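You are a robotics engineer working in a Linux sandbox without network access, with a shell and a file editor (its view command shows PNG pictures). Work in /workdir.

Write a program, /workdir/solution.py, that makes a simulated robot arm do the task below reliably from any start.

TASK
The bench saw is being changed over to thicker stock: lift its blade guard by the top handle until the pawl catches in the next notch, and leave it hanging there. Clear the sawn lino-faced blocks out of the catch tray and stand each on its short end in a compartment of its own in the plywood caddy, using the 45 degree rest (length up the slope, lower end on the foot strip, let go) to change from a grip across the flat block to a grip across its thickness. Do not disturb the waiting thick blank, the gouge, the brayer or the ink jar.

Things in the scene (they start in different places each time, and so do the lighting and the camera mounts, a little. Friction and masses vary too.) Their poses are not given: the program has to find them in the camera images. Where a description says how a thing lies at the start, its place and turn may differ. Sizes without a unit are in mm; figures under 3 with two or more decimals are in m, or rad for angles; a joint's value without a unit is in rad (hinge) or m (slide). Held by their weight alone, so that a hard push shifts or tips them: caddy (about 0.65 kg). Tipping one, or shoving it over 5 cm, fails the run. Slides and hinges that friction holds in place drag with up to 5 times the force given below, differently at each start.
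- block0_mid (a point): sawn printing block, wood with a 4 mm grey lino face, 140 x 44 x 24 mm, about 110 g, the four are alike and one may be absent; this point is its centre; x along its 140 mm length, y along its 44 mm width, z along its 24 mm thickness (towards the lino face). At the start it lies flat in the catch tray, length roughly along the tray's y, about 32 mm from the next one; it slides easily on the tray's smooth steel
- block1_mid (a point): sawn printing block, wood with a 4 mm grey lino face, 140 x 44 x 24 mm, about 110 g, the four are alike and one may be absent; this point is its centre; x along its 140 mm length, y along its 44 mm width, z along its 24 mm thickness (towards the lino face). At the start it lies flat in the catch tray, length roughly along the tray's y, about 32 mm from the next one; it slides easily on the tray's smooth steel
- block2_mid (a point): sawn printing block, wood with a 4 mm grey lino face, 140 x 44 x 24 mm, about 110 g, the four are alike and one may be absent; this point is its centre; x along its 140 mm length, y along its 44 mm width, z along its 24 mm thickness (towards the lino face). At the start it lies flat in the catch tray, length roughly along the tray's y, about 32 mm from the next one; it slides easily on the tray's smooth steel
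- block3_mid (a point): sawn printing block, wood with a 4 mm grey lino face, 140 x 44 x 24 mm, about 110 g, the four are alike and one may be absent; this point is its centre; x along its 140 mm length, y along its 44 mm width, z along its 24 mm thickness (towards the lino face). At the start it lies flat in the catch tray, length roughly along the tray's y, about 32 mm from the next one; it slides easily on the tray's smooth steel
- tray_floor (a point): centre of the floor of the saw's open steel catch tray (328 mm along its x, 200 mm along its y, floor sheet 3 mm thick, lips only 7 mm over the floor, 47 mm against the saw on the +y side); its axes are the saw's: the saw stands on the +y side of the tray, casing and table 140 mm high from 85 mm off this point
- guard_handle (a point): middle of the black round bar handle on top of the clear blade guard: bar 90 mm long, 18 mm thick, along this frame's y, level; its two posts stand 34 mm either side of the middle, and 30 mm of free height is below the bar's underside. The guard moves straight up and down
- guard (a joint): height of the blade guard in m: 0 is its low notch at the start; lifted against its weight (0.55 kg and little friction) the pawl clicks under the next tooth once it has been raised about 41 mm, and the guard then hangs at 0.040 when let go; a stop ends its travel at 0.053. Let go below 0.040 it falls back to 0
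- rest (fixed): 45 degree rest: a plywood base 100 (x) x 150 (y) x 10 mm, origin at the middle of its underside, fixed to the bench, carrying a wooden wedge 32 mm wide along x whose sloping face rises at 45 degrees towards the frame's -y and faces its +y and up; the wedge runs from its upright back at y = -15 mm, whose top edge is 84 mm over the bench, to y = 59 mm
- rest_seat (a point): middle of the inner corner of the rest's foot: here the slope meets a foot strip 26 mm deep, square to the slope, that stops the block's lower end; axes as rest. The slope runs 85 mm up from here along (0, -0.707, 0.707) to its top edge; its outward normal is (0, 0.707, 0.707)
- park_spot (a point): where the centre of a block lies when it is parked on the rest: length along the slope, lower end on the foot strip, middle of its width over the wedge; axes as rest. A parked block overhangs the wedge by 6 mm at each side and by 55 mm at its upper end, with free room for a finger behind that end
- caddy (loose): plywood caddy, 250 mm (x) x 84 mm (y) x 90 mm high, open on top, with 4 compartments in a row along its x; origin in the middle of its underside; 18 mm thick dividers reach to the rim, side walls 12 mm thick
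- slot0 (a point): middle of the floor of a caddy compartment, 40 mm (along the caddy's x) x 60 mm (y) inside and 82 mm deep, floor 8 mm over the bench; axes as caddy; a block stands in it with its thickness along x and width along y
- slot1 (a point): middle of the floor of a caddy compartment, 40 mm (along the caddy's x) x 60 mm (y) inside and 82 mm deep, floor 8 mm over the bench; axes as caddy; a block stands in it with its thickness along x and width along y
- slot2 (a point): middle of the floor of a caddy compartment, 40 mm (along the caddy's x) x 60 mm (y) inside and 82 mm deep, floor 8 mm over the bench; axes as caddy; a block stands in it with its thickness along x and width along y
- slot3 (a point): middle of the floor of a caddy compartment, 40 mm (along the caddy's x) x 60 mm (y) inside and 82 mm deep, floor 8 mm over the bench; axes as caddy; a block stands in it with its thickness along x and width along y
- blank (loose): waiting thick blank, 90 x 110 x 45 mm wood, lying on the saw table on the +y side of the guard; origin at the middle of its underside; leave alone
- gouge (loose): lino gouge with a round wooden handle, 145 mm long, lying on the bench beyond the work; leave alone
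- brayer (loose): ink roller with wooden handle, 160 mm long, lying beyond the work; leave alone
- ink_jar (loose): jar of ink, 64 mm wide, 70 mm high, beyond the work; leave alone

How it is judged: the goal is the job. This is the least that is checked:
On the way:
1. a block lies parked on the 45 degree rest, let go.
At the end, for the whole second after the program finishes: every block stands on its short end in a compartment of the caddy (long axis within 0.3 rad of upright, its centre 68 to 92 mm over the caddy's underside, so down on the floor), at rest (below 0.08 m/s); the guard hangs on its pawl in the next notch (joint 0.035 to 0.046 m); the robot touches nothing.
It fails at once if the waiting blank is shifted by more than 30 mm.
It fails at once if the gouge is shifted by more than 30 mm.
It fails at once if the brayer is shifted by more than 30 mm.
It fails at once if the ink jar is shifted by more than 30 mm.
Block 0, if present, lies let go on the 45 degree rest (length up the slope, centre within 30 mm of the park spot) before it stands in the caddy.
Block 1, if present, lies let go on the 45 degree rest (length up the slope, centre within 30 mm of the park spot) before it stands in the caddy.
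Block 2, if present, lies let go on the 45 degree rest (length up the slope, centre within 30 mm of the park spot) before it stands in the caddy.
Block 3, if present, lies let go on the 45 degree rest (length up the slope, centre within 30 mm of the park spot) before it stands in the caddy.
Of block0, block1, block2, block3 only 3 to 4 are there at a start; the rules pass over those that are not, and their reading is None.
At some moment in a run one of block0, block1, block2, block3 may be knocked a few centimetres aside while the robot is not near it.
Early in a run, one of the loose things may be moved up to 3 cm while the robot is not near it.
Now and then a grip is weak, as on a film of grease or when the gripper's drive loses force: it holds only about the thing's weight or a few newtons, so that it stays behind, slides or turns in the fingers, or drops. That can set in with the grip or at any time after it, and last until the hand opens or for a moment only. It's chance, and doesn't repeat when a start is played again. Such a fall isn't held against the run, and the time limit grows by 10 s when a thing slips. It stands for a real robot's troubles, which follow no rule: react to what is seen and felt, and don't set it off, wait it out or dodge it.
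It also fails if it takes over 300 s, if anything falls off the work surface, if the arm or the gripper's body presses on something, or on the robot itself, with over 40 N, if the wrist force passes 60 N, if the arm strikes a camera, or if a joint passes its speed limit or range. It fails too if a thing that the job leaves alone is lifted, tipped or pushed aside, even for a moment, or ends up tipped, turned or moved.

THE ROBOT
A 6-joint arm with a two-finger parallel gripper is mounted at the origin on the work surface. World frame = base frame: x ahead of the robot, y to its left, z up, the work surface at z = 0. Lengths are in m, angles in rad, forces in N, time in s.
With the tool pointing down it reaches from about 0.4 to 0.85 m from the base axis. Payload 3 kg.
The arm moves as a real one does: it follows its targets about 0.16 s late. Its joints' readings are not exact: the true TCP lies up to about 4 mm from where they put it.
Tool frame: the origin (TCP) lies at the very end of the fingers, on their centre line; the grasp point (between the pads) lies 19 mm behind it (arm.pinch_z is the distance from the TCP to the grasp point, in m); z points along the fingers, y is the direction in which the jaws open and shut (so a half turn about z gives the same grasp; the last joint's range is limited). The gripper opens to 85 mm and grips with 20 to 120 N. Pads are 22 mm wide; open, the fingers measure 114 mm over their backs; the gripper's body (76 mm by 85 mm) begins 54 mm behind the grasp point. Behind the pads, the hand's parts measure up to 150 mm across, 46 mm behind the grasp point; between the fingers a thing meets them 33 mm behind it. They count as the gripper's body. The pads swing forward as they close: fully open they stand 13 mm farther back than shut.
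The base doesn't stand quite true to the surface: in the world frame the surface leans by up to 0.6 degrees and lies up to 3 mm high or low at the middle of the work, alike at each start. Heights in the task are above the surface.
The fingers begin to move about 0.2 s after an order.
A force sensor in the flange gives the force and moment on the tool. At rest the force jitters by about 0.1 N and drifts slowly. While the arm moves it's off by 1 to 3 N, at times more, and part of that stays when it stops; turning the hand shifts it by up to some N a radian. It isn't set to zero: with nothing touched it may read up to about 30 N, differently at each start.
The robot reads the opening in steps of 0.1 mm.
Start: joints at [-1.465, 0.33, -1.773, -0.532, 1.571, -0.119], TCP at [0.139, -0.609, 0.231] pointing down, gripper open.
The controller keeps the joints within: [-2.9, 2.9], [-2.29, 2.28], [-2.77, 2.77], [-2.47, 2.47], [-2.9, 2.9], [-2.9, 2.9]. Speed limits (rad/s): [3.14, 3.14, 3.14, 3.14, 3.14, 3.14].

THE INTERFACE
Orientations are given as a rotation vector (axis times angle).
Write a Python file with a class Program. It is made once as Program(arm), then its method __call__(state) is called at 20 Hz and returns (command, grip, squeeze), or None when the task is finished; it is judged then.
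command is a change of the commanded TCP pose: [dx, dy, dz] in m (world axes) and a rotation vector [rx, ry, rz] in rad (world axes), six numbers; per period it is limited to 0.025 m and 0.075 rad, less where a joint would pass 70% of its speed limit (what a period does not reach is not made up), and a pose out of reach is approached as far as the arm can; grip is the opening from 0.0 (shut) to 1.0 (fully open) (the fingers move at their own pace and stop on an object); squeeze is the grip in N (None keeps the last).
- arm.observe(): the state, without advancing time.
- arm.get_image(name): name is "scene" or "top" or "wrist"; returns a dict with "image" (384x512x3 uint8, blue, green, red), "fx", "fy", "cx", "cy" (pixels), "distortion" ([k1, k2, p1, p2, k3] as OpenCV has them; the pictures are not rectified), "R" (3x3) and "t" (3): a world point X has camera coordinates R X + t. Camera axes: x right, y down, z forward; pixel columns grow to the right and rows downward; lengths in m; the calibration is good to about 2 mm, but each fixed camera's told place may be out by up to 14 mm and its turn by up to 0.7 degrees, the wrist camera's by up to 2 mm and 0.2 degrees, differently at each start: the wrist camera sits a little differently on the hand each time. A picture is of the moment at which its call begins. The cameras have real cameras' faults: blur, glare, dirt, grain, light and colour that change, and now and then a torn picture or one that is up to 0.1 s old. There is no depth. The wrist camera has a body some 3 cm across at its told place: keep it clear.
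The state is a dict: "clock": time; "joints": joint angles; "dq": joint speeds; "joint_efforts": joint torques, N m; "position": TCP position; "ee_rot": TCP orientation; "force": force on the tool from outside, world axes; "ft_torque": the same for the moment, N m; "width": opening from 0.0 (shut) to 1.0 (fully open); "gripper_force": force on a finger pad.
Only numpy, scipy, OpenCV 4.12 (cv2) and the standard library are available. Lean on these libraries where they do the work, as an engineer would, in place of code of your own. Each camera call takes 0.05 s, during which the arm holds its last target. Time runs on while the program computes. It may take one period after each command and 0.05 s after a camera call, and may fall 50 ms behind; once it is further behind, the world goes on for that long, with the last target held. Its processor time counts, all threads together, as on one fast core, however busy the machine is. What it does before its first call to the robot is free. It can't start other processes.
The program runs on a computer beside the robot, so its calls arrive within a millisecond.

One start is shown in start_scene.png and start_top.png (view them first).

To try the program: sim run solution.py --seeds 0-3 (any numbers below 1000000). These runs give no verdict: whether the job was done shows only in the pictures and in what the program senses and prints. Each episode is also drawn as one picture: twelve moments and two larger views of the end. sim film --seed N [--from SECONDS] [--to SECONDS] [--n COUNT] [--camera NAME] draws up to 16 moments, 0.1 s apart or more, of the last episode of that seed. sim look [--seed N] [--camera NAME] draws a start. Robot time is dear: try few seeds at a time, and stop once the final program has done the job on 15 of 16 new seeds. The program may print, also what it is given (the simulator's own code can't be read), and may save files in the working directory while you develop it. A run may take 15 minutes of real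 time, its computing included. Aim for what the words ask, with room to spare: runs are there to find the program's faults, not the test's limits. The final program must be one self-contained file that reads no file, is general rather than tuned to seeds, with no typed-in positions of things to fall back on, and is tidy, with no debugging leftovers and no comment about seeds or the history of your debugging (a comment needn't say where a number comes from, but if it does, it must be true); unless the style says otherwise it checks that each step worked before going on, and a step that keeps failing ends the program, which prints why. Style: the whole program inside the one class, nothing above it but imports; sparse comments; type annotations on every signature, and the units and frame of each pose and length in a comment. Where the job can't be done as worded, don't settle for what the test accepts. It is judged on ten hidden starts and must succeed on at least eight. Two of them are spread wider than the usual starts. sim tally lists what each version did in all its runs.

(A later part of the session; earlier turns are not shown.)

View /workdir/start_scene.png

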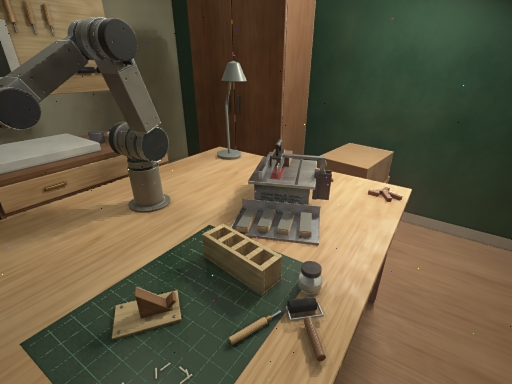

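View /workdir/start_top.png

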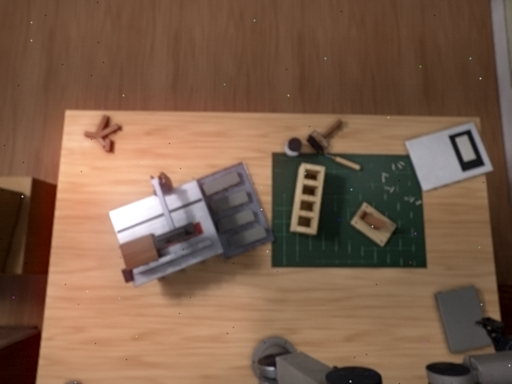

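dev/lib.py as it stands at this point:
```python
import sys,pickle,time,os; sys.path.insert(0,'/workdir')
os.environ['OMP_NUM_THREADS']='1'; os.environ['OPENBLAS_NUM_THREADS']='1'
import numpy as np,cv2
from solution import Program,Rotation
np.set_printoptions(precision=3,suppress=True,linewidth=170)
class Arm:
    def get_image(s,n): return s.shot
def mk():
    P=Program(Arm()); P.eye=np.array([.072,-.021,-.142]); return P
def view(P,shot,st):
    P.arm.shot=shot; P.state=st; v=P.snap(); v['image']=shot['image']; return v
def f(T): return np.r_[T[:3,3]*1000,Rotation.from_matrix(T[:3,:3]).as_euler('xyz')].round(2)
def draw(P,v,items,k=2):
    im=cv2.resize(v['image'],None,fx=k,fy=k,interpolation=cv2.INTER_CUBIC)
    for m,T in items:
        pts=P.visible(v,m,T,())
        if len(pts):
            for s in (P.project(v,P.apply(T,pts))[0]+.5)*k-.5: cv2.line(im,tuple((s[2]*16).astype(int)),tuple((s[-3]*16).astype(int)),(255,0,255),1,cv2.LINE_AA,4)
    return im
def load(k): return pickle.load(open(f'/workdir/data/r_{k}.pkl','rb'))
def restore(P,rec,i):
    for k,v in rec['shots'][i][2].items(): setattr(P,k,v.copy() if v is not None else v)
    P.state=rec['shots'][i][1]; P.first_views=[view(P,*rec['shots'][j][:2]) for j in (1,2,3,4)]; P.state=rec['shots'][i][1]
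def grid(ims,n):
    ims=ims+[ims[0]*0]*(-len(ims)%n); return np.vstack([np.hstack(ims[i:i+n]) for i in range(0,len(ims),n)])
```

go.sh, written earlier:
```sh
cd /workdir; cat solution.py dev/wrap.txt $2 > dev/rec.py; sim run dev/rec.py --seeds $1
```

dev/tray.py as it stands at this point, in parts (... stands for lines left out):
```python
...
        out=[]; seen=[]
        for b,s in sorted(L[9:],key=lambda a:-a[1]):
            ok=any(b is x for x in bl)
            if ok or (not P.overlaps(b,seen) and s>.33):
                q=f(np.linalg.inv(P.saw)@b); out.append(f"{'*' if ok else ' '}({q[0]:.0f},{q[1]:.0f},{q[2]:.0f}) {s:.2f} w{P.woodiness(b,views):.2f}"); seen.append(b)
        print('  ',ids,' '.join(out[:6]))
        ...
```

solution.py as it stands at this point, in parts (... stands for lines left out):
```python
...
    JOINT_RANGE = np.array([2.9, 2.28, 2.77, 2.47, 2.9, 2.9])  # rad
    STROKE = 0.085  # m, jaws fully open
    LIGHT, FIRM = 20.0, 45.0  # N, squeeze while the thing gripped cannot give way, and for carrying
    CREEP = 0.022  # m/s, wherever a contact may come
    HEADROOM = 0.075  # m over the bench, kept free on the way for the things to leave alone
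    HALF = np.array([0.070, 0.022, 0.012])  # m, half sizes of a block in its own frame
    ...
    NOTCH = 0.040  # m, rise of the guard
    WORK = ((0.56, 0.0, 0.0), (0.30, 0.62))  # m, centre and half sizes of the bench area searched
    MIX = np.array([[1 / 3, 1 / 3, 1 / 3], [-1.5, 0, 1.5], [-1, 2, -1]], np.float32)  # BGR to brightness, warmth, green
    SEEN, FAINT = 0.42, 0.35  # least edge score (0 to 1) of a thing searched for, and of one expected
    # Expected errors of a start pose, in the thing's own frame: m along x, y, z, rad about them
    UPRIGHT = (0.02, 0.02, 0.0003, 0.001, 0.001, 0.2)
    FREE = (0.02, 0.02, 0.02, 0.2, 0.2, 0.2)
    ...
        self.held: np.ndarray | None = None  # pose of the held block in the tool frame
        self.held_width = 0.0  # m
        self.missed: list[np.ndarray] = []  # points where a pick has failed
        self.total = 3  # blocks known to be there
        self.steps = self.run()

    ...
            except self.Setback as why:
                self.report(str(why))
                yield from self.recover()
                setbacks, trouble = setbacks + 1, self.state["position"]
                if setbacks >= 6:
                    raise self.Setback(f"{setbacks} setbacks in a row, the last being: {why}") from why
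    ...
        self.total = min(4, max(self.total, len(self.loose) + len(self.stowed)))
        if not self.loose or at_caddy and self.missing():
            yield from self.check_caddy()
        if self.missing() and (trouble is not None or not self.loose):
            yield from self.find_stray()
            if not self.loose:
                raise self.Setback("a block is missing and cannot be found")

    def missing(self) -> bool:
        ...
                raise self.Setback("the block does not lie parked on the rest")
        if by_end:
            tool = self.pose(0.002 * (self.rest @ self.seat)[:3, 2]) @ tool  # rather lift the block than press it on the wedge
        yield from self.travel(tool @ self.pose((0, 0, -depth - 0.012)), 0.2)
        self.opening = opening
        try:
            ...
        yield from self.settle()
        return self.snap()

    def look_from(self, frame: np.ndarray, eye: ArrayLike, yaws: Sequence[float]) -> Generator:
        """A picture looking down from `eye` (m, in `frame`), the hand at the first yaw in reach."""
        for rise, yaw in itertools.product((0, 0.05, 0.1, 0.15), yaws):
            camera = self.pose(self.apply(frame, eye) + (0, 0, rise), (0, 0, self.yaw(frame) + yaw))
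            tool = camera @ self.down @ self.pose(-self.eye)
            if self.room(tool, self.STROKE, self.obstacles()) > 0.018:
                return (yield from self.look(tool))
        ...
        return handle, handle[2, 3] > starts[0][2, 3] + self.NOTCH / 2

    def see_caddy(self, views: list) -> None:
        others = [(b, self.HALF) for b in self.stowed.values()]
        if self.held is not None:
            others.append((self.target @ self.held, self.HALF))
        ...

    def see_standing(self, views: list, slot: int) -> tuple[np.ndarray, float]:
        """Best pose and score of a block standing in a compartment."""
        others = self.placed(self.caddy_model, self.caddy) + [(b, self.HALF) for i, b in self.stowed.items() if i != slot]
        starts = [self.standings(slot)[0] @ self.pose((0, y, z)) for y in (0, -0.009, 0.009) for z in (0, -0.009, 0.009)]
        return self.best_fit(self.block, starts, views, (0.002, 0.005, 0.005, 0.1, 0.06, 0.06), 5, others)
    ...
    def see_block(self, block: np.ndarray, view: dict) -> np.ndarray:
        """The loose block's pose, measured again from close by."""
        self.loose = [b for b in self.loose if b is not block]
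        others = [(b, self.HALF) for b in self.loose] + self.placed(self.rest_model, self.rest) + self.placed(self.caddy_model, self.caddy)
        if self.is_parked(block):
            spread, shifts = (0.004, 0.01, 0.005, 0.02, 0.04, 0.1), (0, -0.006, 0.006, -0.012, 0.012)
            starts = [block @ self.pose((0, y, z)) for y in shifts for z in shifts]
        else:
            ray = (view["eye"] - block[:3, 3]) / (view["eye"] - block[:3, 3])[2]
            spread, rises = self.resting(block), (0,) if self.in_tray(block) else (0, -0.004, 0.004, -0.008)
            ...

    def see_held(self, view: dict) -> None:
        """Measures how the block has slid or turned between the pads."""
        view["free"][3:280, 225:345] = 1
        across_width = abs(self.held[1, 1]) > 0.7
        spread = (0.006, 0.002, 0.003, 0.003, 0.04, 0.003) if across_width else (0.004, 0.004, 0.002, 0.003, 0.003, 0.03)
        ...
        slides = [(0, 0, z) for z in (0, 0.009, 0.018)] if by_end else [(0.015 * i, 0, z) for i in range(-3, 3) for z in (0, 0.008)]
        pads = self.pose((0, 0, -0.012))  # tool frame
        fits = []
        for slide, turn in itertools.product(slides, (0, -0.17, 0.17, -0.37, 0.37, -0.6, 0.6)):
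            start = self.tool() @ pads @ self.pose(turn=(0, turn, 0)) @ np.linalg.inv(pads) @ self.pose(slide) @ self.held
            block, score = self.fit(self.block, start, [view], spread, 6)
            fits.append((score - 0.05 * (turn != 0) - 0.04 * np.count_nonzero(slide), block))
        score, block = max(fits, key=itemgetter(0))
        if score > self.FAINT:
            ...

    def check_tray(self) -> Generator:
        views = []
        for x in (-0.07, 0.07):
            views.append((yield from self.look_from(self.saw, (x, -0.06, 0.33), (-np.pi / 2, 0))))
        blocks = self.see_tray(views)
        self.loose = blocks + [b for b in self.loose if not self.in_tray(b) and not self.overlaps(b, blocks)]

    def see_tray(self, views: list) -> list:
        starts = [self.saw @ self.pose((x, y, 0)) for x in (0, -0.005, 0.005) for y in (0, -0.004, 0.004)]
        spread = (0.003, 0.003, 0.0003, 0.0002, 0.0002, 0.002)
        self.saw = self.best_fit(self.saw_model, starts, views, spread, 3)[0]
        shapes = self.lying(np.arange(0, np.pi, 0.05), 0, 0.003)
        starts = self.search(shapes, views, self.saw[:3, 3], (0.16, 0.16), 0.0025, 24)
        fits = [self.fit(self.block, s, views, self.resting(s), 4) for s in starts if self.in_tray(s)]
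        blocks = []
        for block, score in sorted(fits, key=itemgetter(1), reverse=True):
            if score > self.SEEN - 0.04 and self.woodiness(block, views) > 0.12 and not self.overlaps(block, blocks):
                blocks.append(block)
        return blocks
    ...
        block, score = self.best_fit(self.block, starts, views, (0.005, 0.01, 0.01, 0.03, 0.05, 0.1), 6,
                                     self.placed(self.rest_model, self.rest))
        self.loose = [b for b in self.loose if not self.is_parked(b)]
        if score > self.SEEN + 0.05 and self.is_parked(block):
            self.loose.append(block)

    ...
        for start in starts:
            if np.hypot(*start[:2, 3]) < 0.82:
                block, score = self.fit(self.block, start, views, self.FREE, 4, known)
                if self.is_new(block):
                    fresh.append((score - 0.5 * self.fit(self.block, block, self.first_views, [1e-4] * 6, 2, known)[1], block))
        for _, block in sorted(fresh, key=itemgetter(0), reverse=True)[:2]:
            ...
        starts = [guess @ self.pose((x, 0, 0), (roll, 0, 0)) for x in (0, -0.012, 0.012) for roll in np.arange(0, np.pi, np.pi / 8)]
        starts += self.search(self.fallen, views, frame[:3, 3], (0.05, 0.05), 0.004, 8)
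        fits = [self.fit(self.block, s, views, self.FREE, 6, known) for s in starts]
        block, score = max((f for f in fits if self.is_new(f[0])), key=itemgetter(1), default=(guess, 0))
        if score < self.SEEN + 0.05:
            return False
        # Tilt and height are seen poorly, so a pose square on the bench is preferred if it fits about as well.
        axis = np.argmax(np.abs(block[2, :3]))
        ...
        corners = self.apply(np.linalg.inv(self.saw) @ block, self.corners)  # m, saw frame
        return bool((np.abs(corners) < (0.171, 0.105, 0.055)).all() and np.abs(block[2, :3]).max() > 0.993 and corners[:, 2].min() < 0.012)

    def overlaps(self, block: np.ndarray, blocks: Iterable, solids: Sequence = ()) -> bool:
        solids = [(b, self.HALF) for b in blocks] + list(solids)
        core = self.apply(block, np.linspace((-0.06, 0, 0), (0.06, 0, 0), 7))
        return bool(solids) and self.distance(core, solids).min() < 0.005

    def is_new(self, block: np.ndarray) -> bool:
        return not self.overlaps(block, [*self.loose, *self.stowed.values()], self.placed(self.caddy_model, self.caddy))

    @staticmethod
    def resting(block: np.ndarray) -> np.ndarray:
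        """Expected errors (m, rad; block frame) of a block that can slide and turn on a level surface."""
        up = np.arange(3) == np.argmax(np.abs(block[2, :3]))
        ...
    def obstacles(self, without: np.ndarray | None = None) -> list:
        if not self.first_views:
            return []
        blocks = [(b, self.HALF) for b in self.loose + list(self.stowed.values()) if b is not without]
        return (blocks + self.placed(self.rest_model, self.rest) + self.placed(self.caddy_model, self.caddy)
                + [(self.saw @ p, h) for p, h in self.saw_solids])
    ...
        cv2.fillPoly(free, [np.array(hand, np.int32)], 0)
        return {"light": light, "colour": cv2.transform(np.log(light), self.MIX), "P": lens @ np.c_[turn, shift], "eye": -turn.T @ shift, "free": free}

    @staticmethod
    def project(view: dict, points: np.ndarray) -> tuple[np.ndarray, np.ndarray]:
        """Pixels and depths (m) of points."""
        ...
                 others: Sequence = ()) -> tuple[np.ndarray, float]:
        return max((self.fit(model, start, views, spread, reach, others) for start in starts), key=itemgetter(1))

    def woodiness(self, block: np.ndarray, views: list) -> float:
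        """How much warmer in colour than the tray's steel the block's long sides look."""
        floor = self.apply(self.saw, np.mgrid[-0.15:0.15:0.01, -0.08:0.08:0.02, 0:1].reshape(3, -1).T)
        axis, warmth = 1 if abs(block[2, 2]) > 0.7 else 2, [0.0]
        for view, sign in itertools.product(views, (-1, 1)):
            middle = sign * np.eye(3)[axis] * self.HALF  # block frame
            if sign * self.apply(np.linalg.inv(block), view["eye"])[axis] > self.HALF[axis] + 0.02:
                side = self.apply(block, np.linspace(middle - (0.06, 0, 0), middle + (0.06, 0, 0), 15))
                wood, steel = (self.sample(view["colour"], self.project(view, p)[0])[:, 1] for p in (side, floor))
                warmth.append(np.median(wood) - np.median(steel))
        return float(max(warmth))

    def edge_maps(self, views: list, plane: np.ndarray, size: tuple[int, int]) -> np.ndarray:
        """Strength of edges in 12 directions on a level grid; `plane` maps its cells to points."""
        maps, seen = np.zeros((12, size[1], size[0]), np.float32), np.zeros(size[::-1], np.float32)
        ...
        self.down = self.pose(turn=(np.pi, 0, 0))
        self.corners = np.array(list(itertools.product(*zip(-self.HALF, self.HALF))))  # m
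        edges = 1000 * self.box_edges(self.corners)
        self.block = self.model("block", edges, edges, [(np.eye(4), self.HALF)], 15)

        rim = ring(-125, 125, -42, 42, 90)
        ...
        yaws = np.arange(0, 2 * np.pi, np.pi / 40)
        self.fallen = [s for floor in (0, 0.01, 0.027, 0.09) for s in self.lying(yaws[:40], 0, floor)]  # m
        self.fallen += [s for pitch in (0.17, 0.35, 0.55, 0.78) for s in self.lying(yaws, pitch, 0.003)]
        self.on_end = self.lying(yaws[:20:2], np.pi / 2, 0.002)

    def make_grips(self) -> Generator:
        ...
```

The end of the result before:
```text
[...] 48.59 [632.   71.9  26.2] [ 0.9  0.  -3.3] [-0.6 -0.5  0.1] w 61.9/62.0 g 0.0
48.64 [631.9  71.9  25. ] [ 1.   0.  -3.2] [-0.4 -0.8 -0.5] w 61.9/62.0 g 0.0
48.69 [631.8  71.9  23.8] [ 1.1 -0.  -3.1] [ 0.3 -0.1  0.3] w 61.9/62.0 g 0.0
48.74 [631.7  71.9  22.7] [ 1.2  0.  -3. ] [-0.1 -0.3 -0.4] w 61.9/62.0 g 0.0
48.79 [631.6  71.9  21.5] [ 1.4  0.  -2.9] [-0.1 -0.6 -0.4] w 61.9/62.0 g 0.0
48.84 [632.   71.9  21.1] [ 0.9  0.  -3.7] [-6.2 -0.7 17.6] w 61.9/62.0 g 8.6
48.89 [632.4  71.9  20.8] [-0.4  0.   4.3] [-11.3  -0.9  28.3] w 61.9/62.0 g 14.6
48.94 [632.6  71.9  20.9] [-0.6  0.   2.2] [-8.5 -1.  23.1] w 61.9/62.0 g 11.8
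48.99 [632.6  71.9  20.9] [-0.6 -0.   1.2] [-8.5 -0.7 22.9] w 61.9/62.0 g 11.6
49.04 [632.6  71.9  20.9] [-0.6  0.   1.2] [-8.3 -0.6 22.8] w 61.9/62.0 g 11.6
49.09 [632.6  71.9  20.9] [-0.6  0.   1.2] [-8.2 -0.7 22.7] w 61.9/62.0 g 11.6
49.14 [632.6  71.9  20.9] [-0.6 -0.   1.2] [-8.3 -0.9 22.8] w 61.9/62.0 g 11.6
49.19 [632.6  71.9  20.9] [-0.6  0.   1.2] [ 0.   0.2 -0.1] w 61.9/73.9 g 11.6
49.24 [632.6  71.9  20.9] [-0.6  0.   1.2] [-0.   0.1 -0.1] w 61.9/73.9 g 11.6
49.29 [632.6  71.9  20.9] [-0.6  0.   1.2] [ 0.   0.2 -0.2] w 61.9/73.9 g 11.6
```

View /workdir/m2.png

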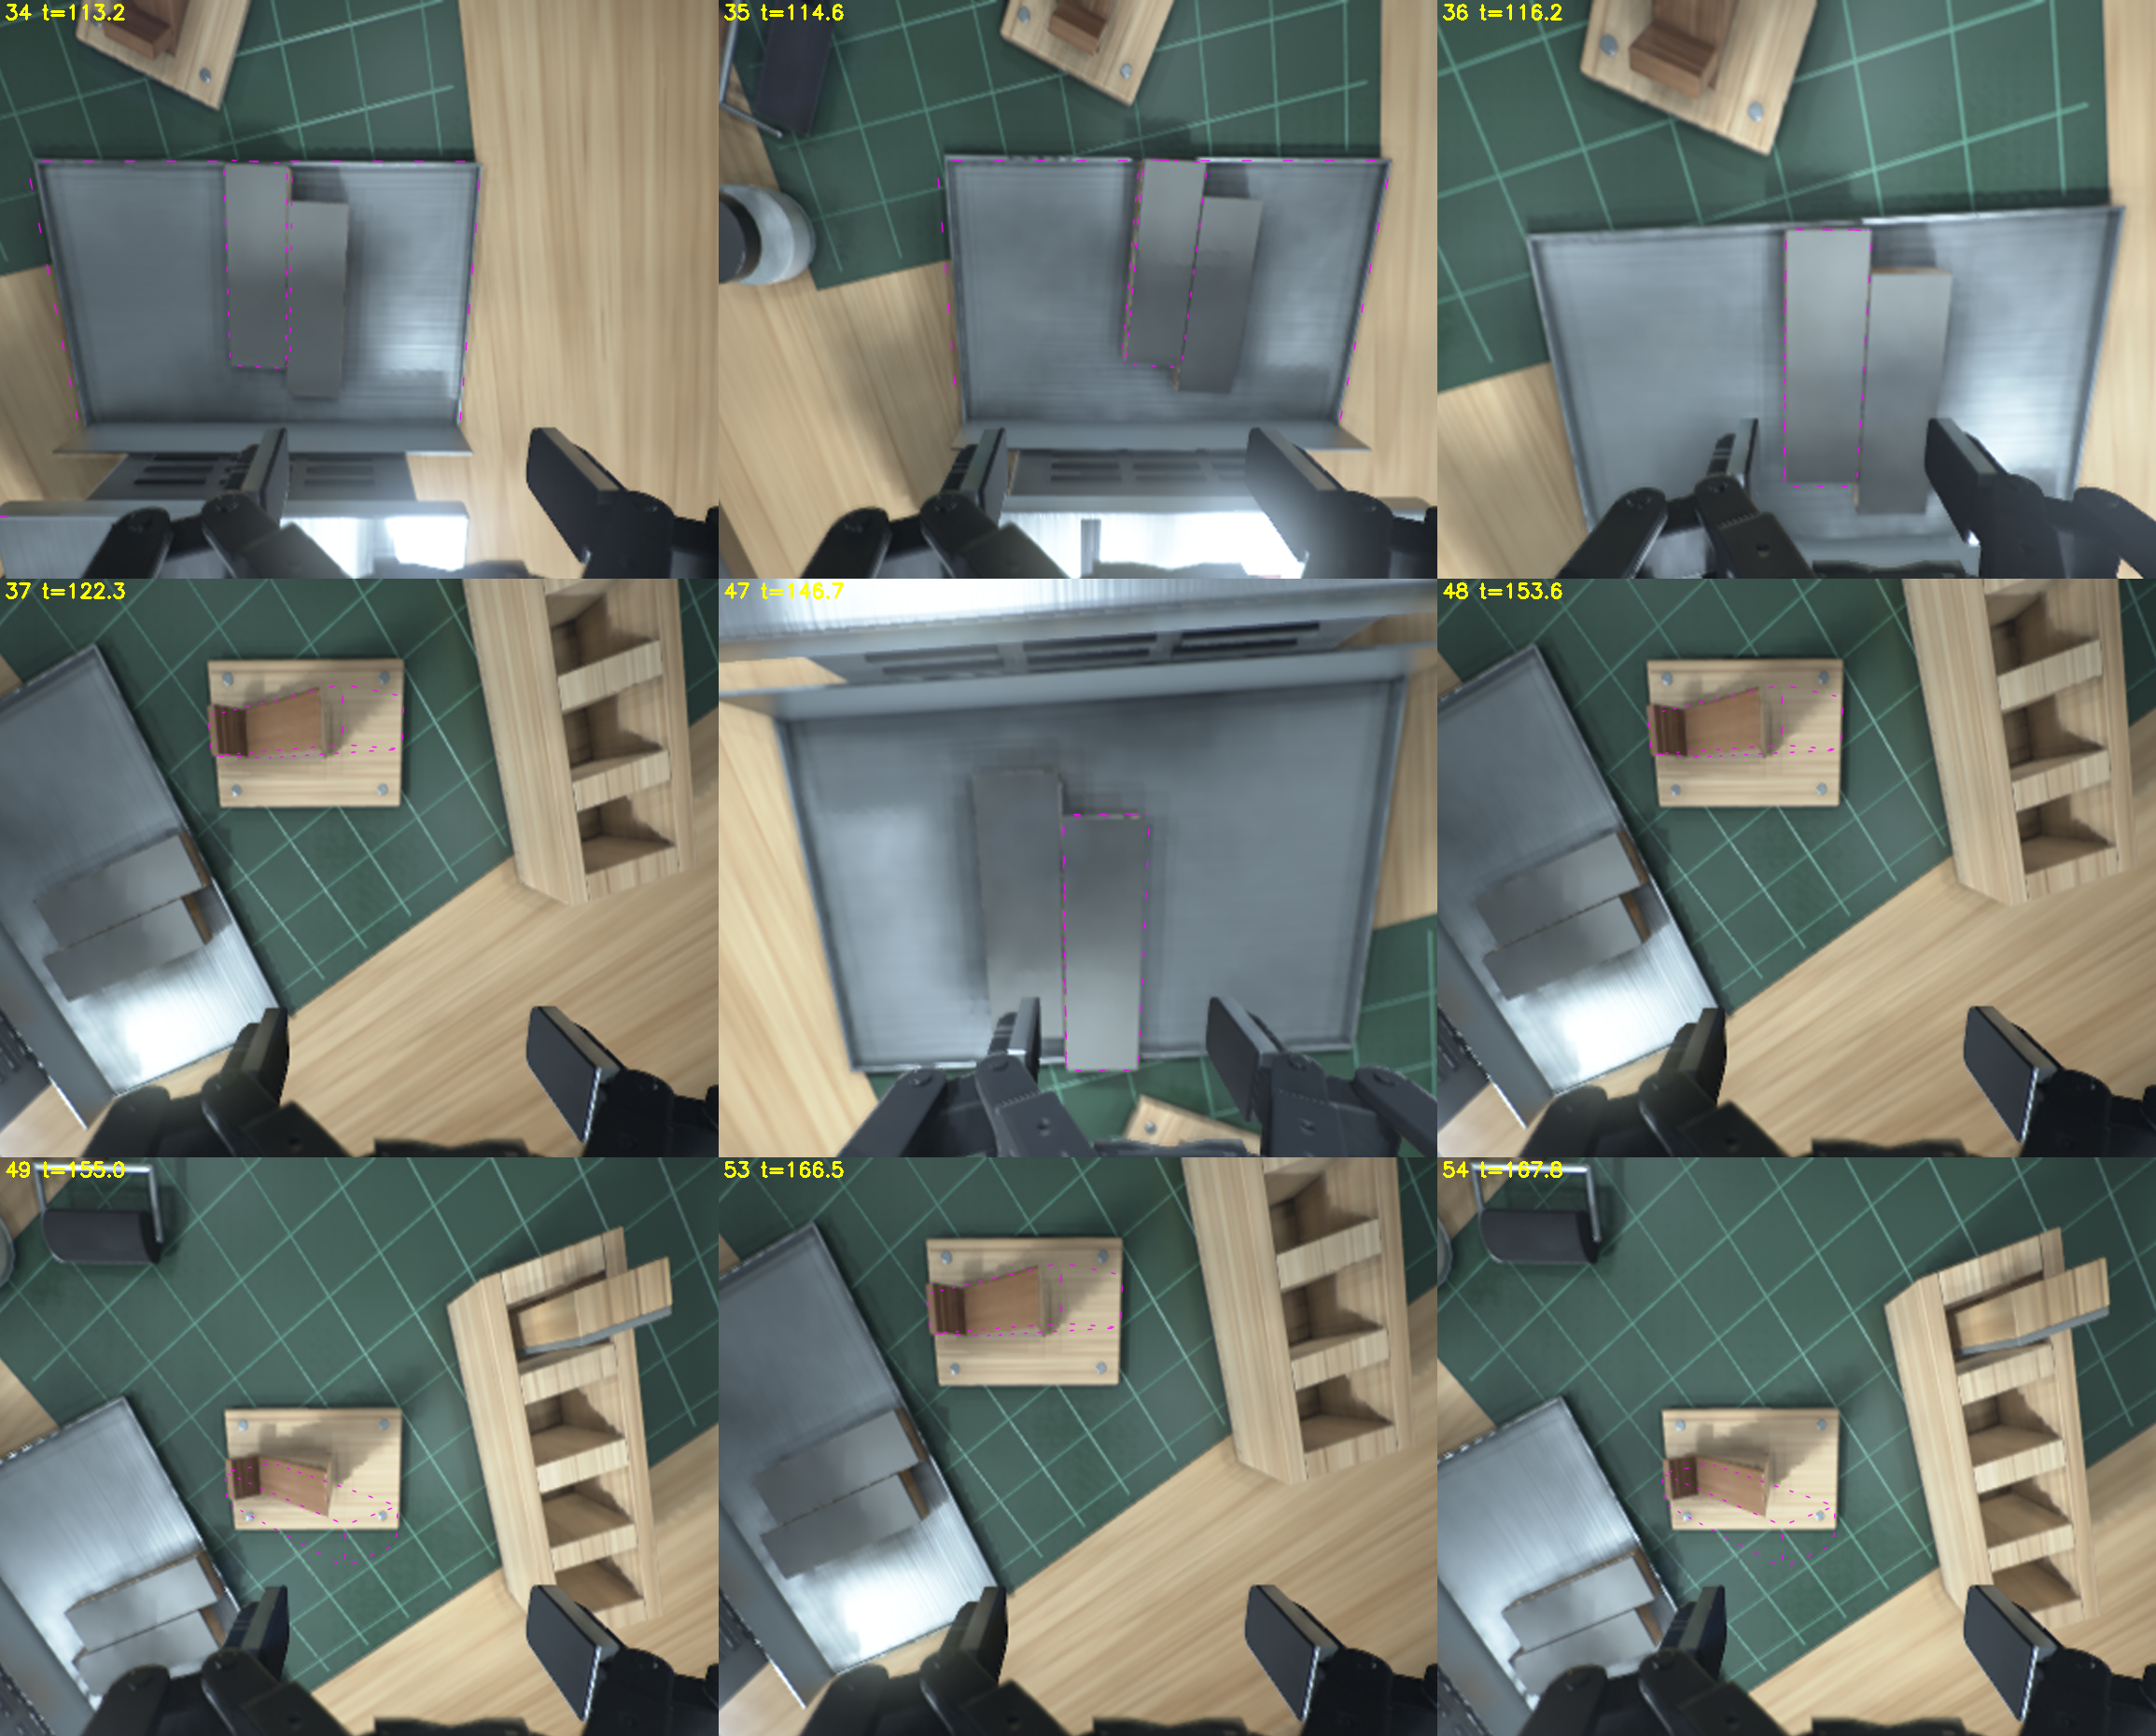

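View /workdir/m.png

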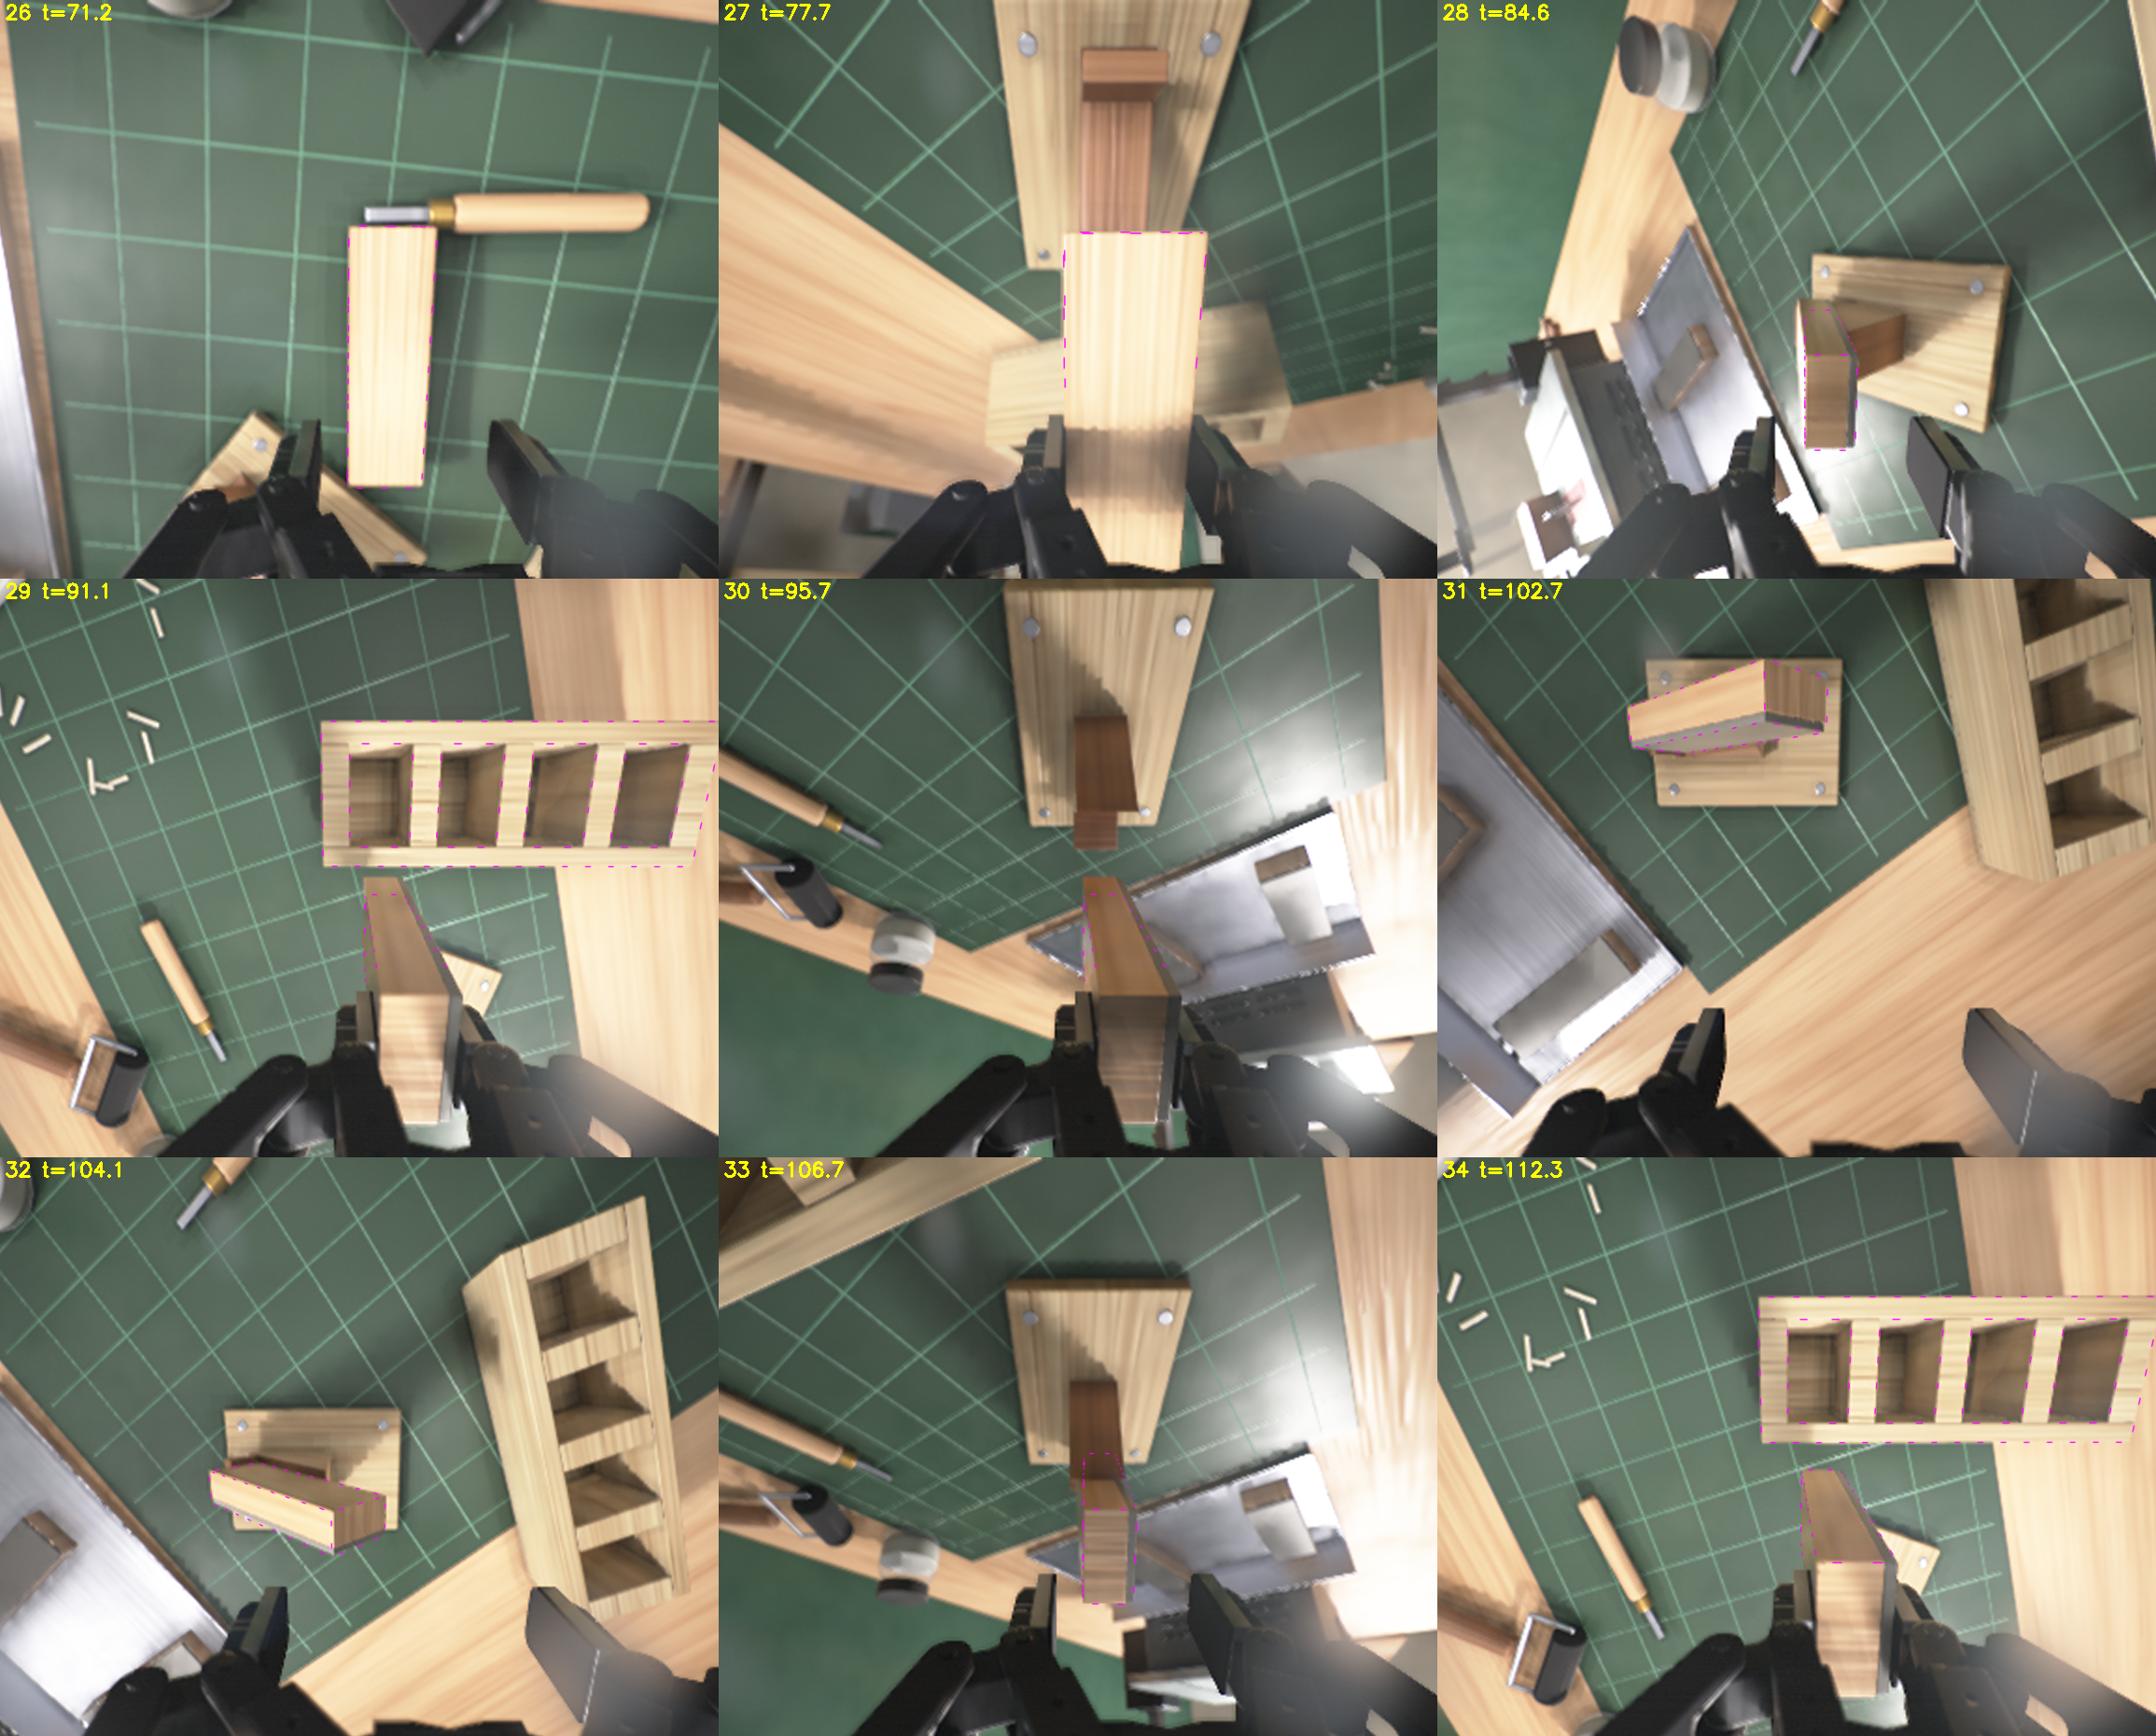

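```bash
cd /workdir; python3 - <<'E'
s=open('solution.py').read()
def rep(a,b,new):
    global s
    i=s.index(a); j=s.index(b,i); s=s[:i]+new+s[j:]
def sub(a,new):
    global s
    assert s.count(a)==1,(a,s.count(a)); s=s.replace(a,new)
sub('''        self.block = self.model("block", edges, edges,''','''        ends = edges[edges[:, 0, 0] == edges[:, 1, 0]]  # these short edges count double
        self.block = self.model("block", np.r_[edges, ends], edges,''')
sub('''def look_from(self, frame: np.ndarray, eye: ArrayLike, yaws: Sequence[float]) -> Generator:
        """A picture looking down from `eye` (m, in `frame`), the hand at the first yaw in reach."""''','''def look_from(self, frame: np.ndarray, eye: ArrayLike, yaws: Sequence[float], tilt: float = 0.0) -> Generator:
        """A view down from `eye` (m, in `frame`), the hand at the first yaw that is free and leaning back by `tilt`."""''')
sub("            tool = camera @ self.down @ self.pose(-self.eye)","            tool = camera @ self.pose(turn=(0, tilt, 0)) @ self.down @ self.pose(-self.eye)")
rep("        for x in (-0.07, 0.07):","        blocks = self.see_tray","""        for eye, tilt in (((-0.08, -0.13, 0.32), 0.2), ((0.08, -0.21, 0.28), 0.5)):  # from the front, to see the wooden ends
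            views.append((yield from self.look_from(self.saw, eye, (-np.pi / 2,), tilt)))
""")
rep("        shapes = self.lying(np.arange(0, np.pi, 0.05), 0, 0.003)","        blocks = []","""        local = [{**view, "P": view["P"] @ self.saw} for view in views]
        starts = []
        for shapes in self.tray_shapes:
            found = [self.saw @ s for s in self.search(shapes, local, (0, 0, 0), (0.15, 0.09), 0.002, 150)]
            starts += [s for s in found if self.in_tray(s)][:16]
        fits = [self.fit(self.block, s, views, self.resting(s), 4) for s in starts]
""")
sub("""        self.on_end = ""","""        along, across = np.pi / 2 + np.arange(-0.48, 0.5, 0.04), np.arange(-1.04, 1.06, 0.08)
        self.tray_shapes = [self.lying(along, 0, 0.003)[:len(along)], self.lying(along, 0, 0.003)[len(along):],
                            self.lying(across, 0, 0.003)]
        self.on_end = """)
rep("    def woodiness","    def edge_maps",'''    def woodiness(self, block: np.ndarray, views: list) -> float:
        """How much warmer in colour than the tray's steel the block's warmest face looks."""
        floor = self.apply(self.saw, np.mgrid[-0.15:0.15:0.01, -0.08:0.08:0.02, 0:1].reshape(3, -1).T)
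        grid, warmth = np.array(list(itertools.product((-0.6, -0.2, 0.2, 0.6), repeat=3))), [0.0]
        for view, axis, sign in itertools.product(views, range(3), (-1, 1)):
            if sign * self.apply(np.linalg.inv(block), view["eye"])[axis] > self.HALF[axis] + 0.04:
                face = self.apply(block, np.where(np.arange(3) == axis, sign, grid) * self.HALF)
                wood, steel = (self.sample(view["colour"], self.project(view, p)[0])[:, 1] for p in (face, floor))
                warmth.append(np.median(wood) - np.median(steel))
        return float(max(warmth))

''')
sub("""            starts = [block @ self.pose((0, y, z)) for y in shifts for z in shifts]
""","""            starts = [block @ self.pose((0, y, z), (0, 0, yaw)) for y in shifts for z in shifts[:3] for yaw in (0, -0.07, 0.07)]
""")
sub("(0.004, 0.01, 0.005, 0.02, 0.04, 0.1), (0, -0.006, 0.006, -0.012, 0.012)","(0.004, 0.01, 0.007, 0.02, 0.04, 0.1), (0, -0.007, 0.007, -0.013, 0.013)")
sub('view["free"][3:280, 225:345] = 1','view["free"][3:300, 225:345] = 1')
sub("""        fits = []
        for slide, turn in itertools.product(slides, (0, -0.17, 0.17, -0.37, 0.37, -0.6, 0.6)):""","""        turns = (0.05, 0.1, 0.16, 0.24, 0.34, 0.45, 0.6) if by_end else (0.17, 0.37, 0.6)
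        fits = []
        for slide, turn in itertools.product(slides, (0, *turns, *np.negative(turns))):""")
sub("score - 0.05 * (turn != 0) - 0.04 * np.count_nonzero(slide)","score - min(0.25 * abs(turn), 0.05) - 0.03 * np.count_nonzero(slide)")
sub("""        return not self.overlaps(block, [*self.loose, *self.stowed.values()], self.placed(self.caddy_model, self.caddy))""",
"""        return not self.overlaps(block, [], self.obstacles())""")
rep("    def overlaps","    @staticmethod\n    def resting",'''    def overlaps(self, block: np.ndarray, solids: list) -> bool:
        core = self.apply(block, np.linspace((-0.06, 0, 0), (0.06, 0, 0), 7))
        return bool(solids) and self.distance(core, solids).min() < 0.002

    def bodies(self, blocks: Iterable) -> list:
        return [(block, self.HALF) for block in blocks]

''')
s=s.replace("self.overlaps(b, blocks)","self.overlaps(b, self.bodies(blocks))").replace("self.overlaps(block, blocks)","self.overlaps(block, self.bodies(blocks))")
sub("                if self.is_new(block):","                if not self.overlaps(block, known):")
sub("if self.is_new(f[0]))","if not self.overlaps(f[0], known))")
sub("[(b, self.HALF) for b in self.stowed.values()]","self.bodies(self.stowed.values())")
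sub("[(b, self.HALF) for i, b in self.stowed.items() if i != slot]","self.bodies(b for i, b in self.stowed.items() if i != slot)")
sub("[(b, self.HALF) for b in self.loose] +","self.bodies(self.loose) +")
sub("[(b, self.HALF) for b in self.loose + list(self.stowed.values()) if b is not without]","self.bodies(b for b in [*self.loose, *self.stowed.values()] if b is not without)")
sub("        if score < self.SEEN + 0.05:\n            return False","        if score < self.SURE:\n            return False")
sub("score > self.SEEN + 0.05 and","score > self.SURE - 0.03 and")
sub("    SEEN, FAINT = 0.42, 0.35  # least edge score (0 to 1) of a thing searched for, and of one expected\n","    FAINT, SEEN, SURE = 0.35, 0.42, 0.5  # least edge scores (0 to 1), for the more and the less expected\n")
sub("-depth - 0.012)), 0.2)","-depth - 0.007)), 0.2)")
sub("    CREEP = 0.022","    CREEP = 0.017")
# a last sweep for strays after any trouble
sub("""        if self.missing() and (trouble is not None or not self.loose):
            yield from self.find_stray()
            if not self.loose:
                raise""","""        last_sweep = self.fumbled and not self.loose and len(self.stowed) < 4
        if last_sweep or self.missing() and (trouble is not None or not self.loose):
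            yield from self.find_stray()
            if self.missing() and not self.loose:
                raise""")
sub("        self.total = 3","        self.fumbled = False  # whether a block has ever got away\n        self.total = 3")
sub("""                setbacks, trouble = setbacks + 1, self.state["position"]""","""                setbacks, trouble, self.fumbled = setbacks + 1, self.state["position"], True""")
sub("# whether a block has ever got away","# whether a block may have got away uncounted")
open('solution.py','w').write(s)
E
sed -i 's/not P.overlaps(b,seen)/not P.overlaps(b,P.bodies(seen))/' dev/tray.py
cat > dev/peak.py <<'E'
from lib import *
for k in sys.argv[1:]:
    L=load(k)['log']; F=np.array([np.linalg.norm(l['force']-l['tare']) for l in L]); t=np.array([l['clock'] for l in L])
    from scipy.signal import find_peaks
    print(k,[(round(t[i],1),round(F[i])) for i in find_peaks(F,22,distance=30)[0]])
E
python3 dev/peak.py 001a3d9c 003ec33a 002386a4 0003dbe3 00406e89 002c7a19 | sed 's/np.float64//g'
python3 dev/tray.py 001a3d9c 003ec33a 002386a4 0003dbe3 002c7a19
cat > dev/look.txt <<'E'

Rec = Program
class Program(Rec):
    def raise_guard(s):
        yield from s.pause(1)
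    def clear_tray(s):
        yield from s.check_tray(); print(len(s.loose))
E
bash dev/go.sh 6-11 dev/look.txt | grep -v -E "peaks|printed|drawn"
```

```text
001a3d9c [((13.8), 50), ((48.9), 30)]
003ec33a [((14.2), 29), ((162.9), 23)]
002386a4 [((14.3), 28), ((91.2), 58), ((118.3), 43), ((148.8), 35), ((162.5), 39), ((175.6), 40), ((188.5), 44), ((201.5), 43)]
0003dbe3 [((14.3), 33), ((15.9), 24), ((93.5), 23)]
00406e89 [((14.9), 26)]
002c7a19 [((14.5), 25), ((25.2), 23)]
001a3d9c
   (7, 8) *(117,3,14) 0.66 w0.54 *(44,7,13) 0.66 w0.34 *(-33,1,14) 0.64 w0.32  (-82,88,25) 0.39 w0.00  (72,8,15) 0.38 w0.09  (12,8,24) 0.38 w0.11
   (9, 10) *(59,7,13) 0.72 w0.30 *(116,3,14) 0.67 w0.63 *(-33,2,14) 0.65 w0.30  (12,-30,16) 0.44 w0.04  (63,88,25) 0.40 w0.00  (-74,88,25) 0.36 w0.00
   (11, 12) *(-38,2,14) 0.65 w0.31 *(69,8,15) 0.61 w0.36  (111,4,14) 0.53 w0.11  (24,-30,15) 0.43 w0.00  (-143,-30,25) 0.36 w0.49  (-79,88,25) 0.36 w0.00
   (13, 14) *(-38,2,14) 0.63 w0.31 *(69,8,15) 0.61 w0.37  (111,4,14) 0.53 w0.11  (23,-29,15) 0.43 w0.00  (-88,89,25) 0.38 w0.00  (57,88,25) 0.38 w0.00
   (18, 19) *(68,8,14) 0.67 w0.38 *(-38,2,14) 0.64 w0.32  (113,3,14) 0.56 w0.12  (24,-30,15) 0.45 w0.00  (-25,88,25) 0.40 w0.00
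   (25, 26) *(132,-31,14) 0.68 w0.67 *(69,7,14) 0.65 w0.38  (24,-30,15) 0.39 w0.00  (86,87,25) 0.37 w0.00  (99,-28,25) 0.36 w0.14  (-80,87,25) 0.35 w0.00
   (32, 33) *(68,7,14) 0.64 w0.36  (127,-30,15) 0.43 w0.00  (24,-30,15) 0.40 w0.01  (-24,64,15) 0.37 w0.00  (89,88,25) 0.35 w0.00  (-131,-30,15) 0.33 w0.00
   (39, 40)  (127,-31,15) 0.37 w0.00  (-41,87,25) 0.36 w0.00  (79,63,15) 0.35 w0.00  (-143,-31,25) 0.34 w0.51
003ec33a
   (7, 8) *(-111,2,15) 0.59 w0.38 *(-39,-10,14) 0.58 w0.20 *(113,6,15) 0.57 w0.37 *(43,6,14) 0.56 w0.18  (67,88,25) 0.51 w0.00 *(142,-11,25) 0.45 w0.42
   (9, 10) *(108,7,15) 0.61 w0.35 *(-44,-10,14) 0.59 w0.23 *(-107,21,15) 0.59 w0.41 *(38,6,14) 0.57 w0.19  (64,89,25) 0.49 w0.00  (-2,8,25) 0.43 w0.07
   (11, 12) *(-44,-10,14) 0.64 w0.23 *(108,7,15) 0.61 w0.35 *(-95,22,14) 0.60 w0.28 *(38,6,14) 0.54 w0.18  (56,88,25) 0.48 w0.00 *(138,-9,25) 0.45 w0.45
   (13, 14) *(-44,-10,14) 0.64 w0.23 *(108,7,15) 0.59 w0.35 *(-94,22,15) 0.58 w0.29 *(38,6,15) 0.55 w0.15  (63,89,25) 0.47 w0.00 *(76,7,25) 0.44 w0.19
   (20, 21) *(-44,-10,14) 0.63 w0.23 *(38,6,15) 0.56 w0.20 *(-94,22,15) 0.55 w0.37  (47,88,25) 0.48 w0.00  (-2,6,25) 0.43 w0.04  (127,-31,15) 0.42 w0.00
   (22, 23) *(-105,22,15) 0.62 w0.40 *(-44,-10,14) 0.62 w0.22 *(38,6,14) 0.56 w0.18  (64,89,25) 0.48 w0.00  (127,-30,16) 0.43 w0.00  (-3,-28,25) 0.40 w0.01
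   (24, 25) *(-105,22,15) 0.59 w0.31 *(-30,-10,14) 0.58 w0.24 *(38,6,15) 0.56 w0.20  (45,88,25) 0.46 w0.00  (-61,17,16) 0.41 w0.02  (79,-78,16) 0.41 w0.00
   (31, 32) *(38,6,14) 0.55 w0.13 *(-31,-30,14) 0.54 w0.24  (63,88,25) 0.45 w0.00  (127,-31,16) 0.41 w0.00  (-85,90,25) 0.37 w0.00
   (38, 39) *(39,6,15) 0.54 w0.16  (60,89,25) 0.45 w0.00  (127,-31,15) 0.42 w0.00  (79,-30,15) 0.41 w0.04  (-83,-76,15) 0.38 w0.00  (-79,89,25) 0.35 w0.00
   (45, 46)  (59,88,25) 0.43 w0.00  (127,-31,15) 0.42 w0.00  (60,65,26) 0.39 w0.00 *(139,-31,26) 0.38 w0.55  (-83,-78,15) 0.37 w0.01  (64,-30,15) 0.35 w0.01
002386a4
   (7, 8) *(112,0,15) 0.57 w0.45 *(-41,-6,14) 0.56 w0.34 *(35,-1,14) 0.55 w0.32  (55,-84,26) 0.39 w0.00
   (16, 17) *(-2,-30,15) 0.51 w0.27  (-44,-7,15) 0.45 w0.09  (-89,-30,15) 0.34 w0.08
   (34, 35) *(-1,-29,15) 0.53 w0.28  (-44,-7,14) 0.44 w0.09  (-89,-31,15) 0.34 w0.08
   (39, 40) *(0,-28,14) 0.51 w0.27  (-44,-7,15) 0.43 w0.09
   (50, 51) *(1,-29,15) 0.54 w0.27  (-43,-5,15) 0.46 w0.09
   (55, 56) *(2,-29,15) 0.54 w0.28  (-42,-5,15) 0.46 w0.09
   (60, 61) *(4,-30,15) 0.51 w0.21  (-40,-6,15) 0.45 w0.09
   (65, 66) *(5,-29,15) 0.51 w0.22  (-38,-5,15) 0.47 w0.09  (-85,-79,14) 0.33 w0.10
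0003dbe3
   (7, 8) *(-112,-3,14) 0.59 w0.30 *(50,22,14) 0.58 w0.30 *(-36,-6,14) 0.57 w0.21  (-81,-86,25) 0.39 w0.00  (-48,88,25) 0.35 w0.00  (8,-30,15) 0.33 w0.07
   (16, 17) *(-117,-3,14) 0.59 w0.36 *(45,22,14) 0.58 w0.31  (-86,-85,25) 0.35 w0.00
   (36, 37) *(-117,-3,14) 0.58 w0.36 *(45,22,14) 0.57 w0.31  (-61,-85,25) 0.36 w0.00
   (43, 44) *(45,22,14) 0.57 w0.29  (-132,-31,14) 0.35 w0.00
   (58, 59) 
002c7a19
   (7, 8) *(-112,2,14) 0.63 w0.43 *(2,8,15) 0.62 w0.36 *(117,-7,14) 0.60 w0.45  (45,6,14) 0.50 w0.01  (81,-28,25) 0.33 w0.12
   (10, 11) *(-112,2,14) 0.65 w0.44 *(2,8,15) 0.62 w0.37 *(117,-8,14) 0.60 w0.42  (46,6,15) 0.50 w0.02  (81,-27,25) 0.36 w0.14  (64,89,25) 0.34 w0.00
   (19, 20) *(-112,3,13) 0.63 w0.52 *(2,8,16) 0.62 w0.47 *(46,6,14) 0.50 w0.15  (-78,-76,14) 0.34 w0.00
   (26, 27) *(2,8,16) 0.61 w0.55 *(46,6,14) 0.50 w0.19  (66,89,25) 0.35 w0.00
   (28, 29) *(2,8,14) 0.68 w0.58 *(60,7,14) 0.61 w0.56 *(29,7,25) 0.38 w0.22  (69,89,25) 0.33 w0.00
   (30, 31) *(2,8,14) 0.66 w0.55 *(76,6,14) 0.61 w0.55 *(43,8,24) 0.43 w0.31  (131,-30,15) 0.36 w0.00  (65,89,25) 0.34 w0.00
   (37, 38) *(2,8,14) 0.62 w0.54
   (44, 45)  (-78,-77,14) 0.34 w0.00
seed 6: ran (15.43 s, 2.53 s of it while the program computed)
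    5
      13.0 s  done: guard raised, 0 blocks in the caddy
    rec 003ec33a
seed 7: ran (15.07 s, 2.12 s of it while the program computed)
    3
      13.0 s  done: guard raised, 0 blocks in the caddy
    rec 002386a4
seed 8: ran (14.76 s, 1.91 s of it while the program computed)
    3
      12.5 s  done: guard raised, 0 blocks in the caddy
    rec 0003dbe3
seed 9: ran (15.47 s, 2.27 s of it while the program computed)
    4
      13.2 s  done: guard raised, 0 blocks in the caddy
    rec 00406e89
seed 10: ran (14.77 s, 1.82 s of it while the program computed)
    5
      12.8 s  done: guard raised, 0 blocks in the caddy
    rec 002c7a19
seed 11: ran (14.79 s, 1.64 s of it while the program computed)
    5
      12.8 s  done: guard raised, 0 blocks in the caddy
    rec 006277d2
6 run
```

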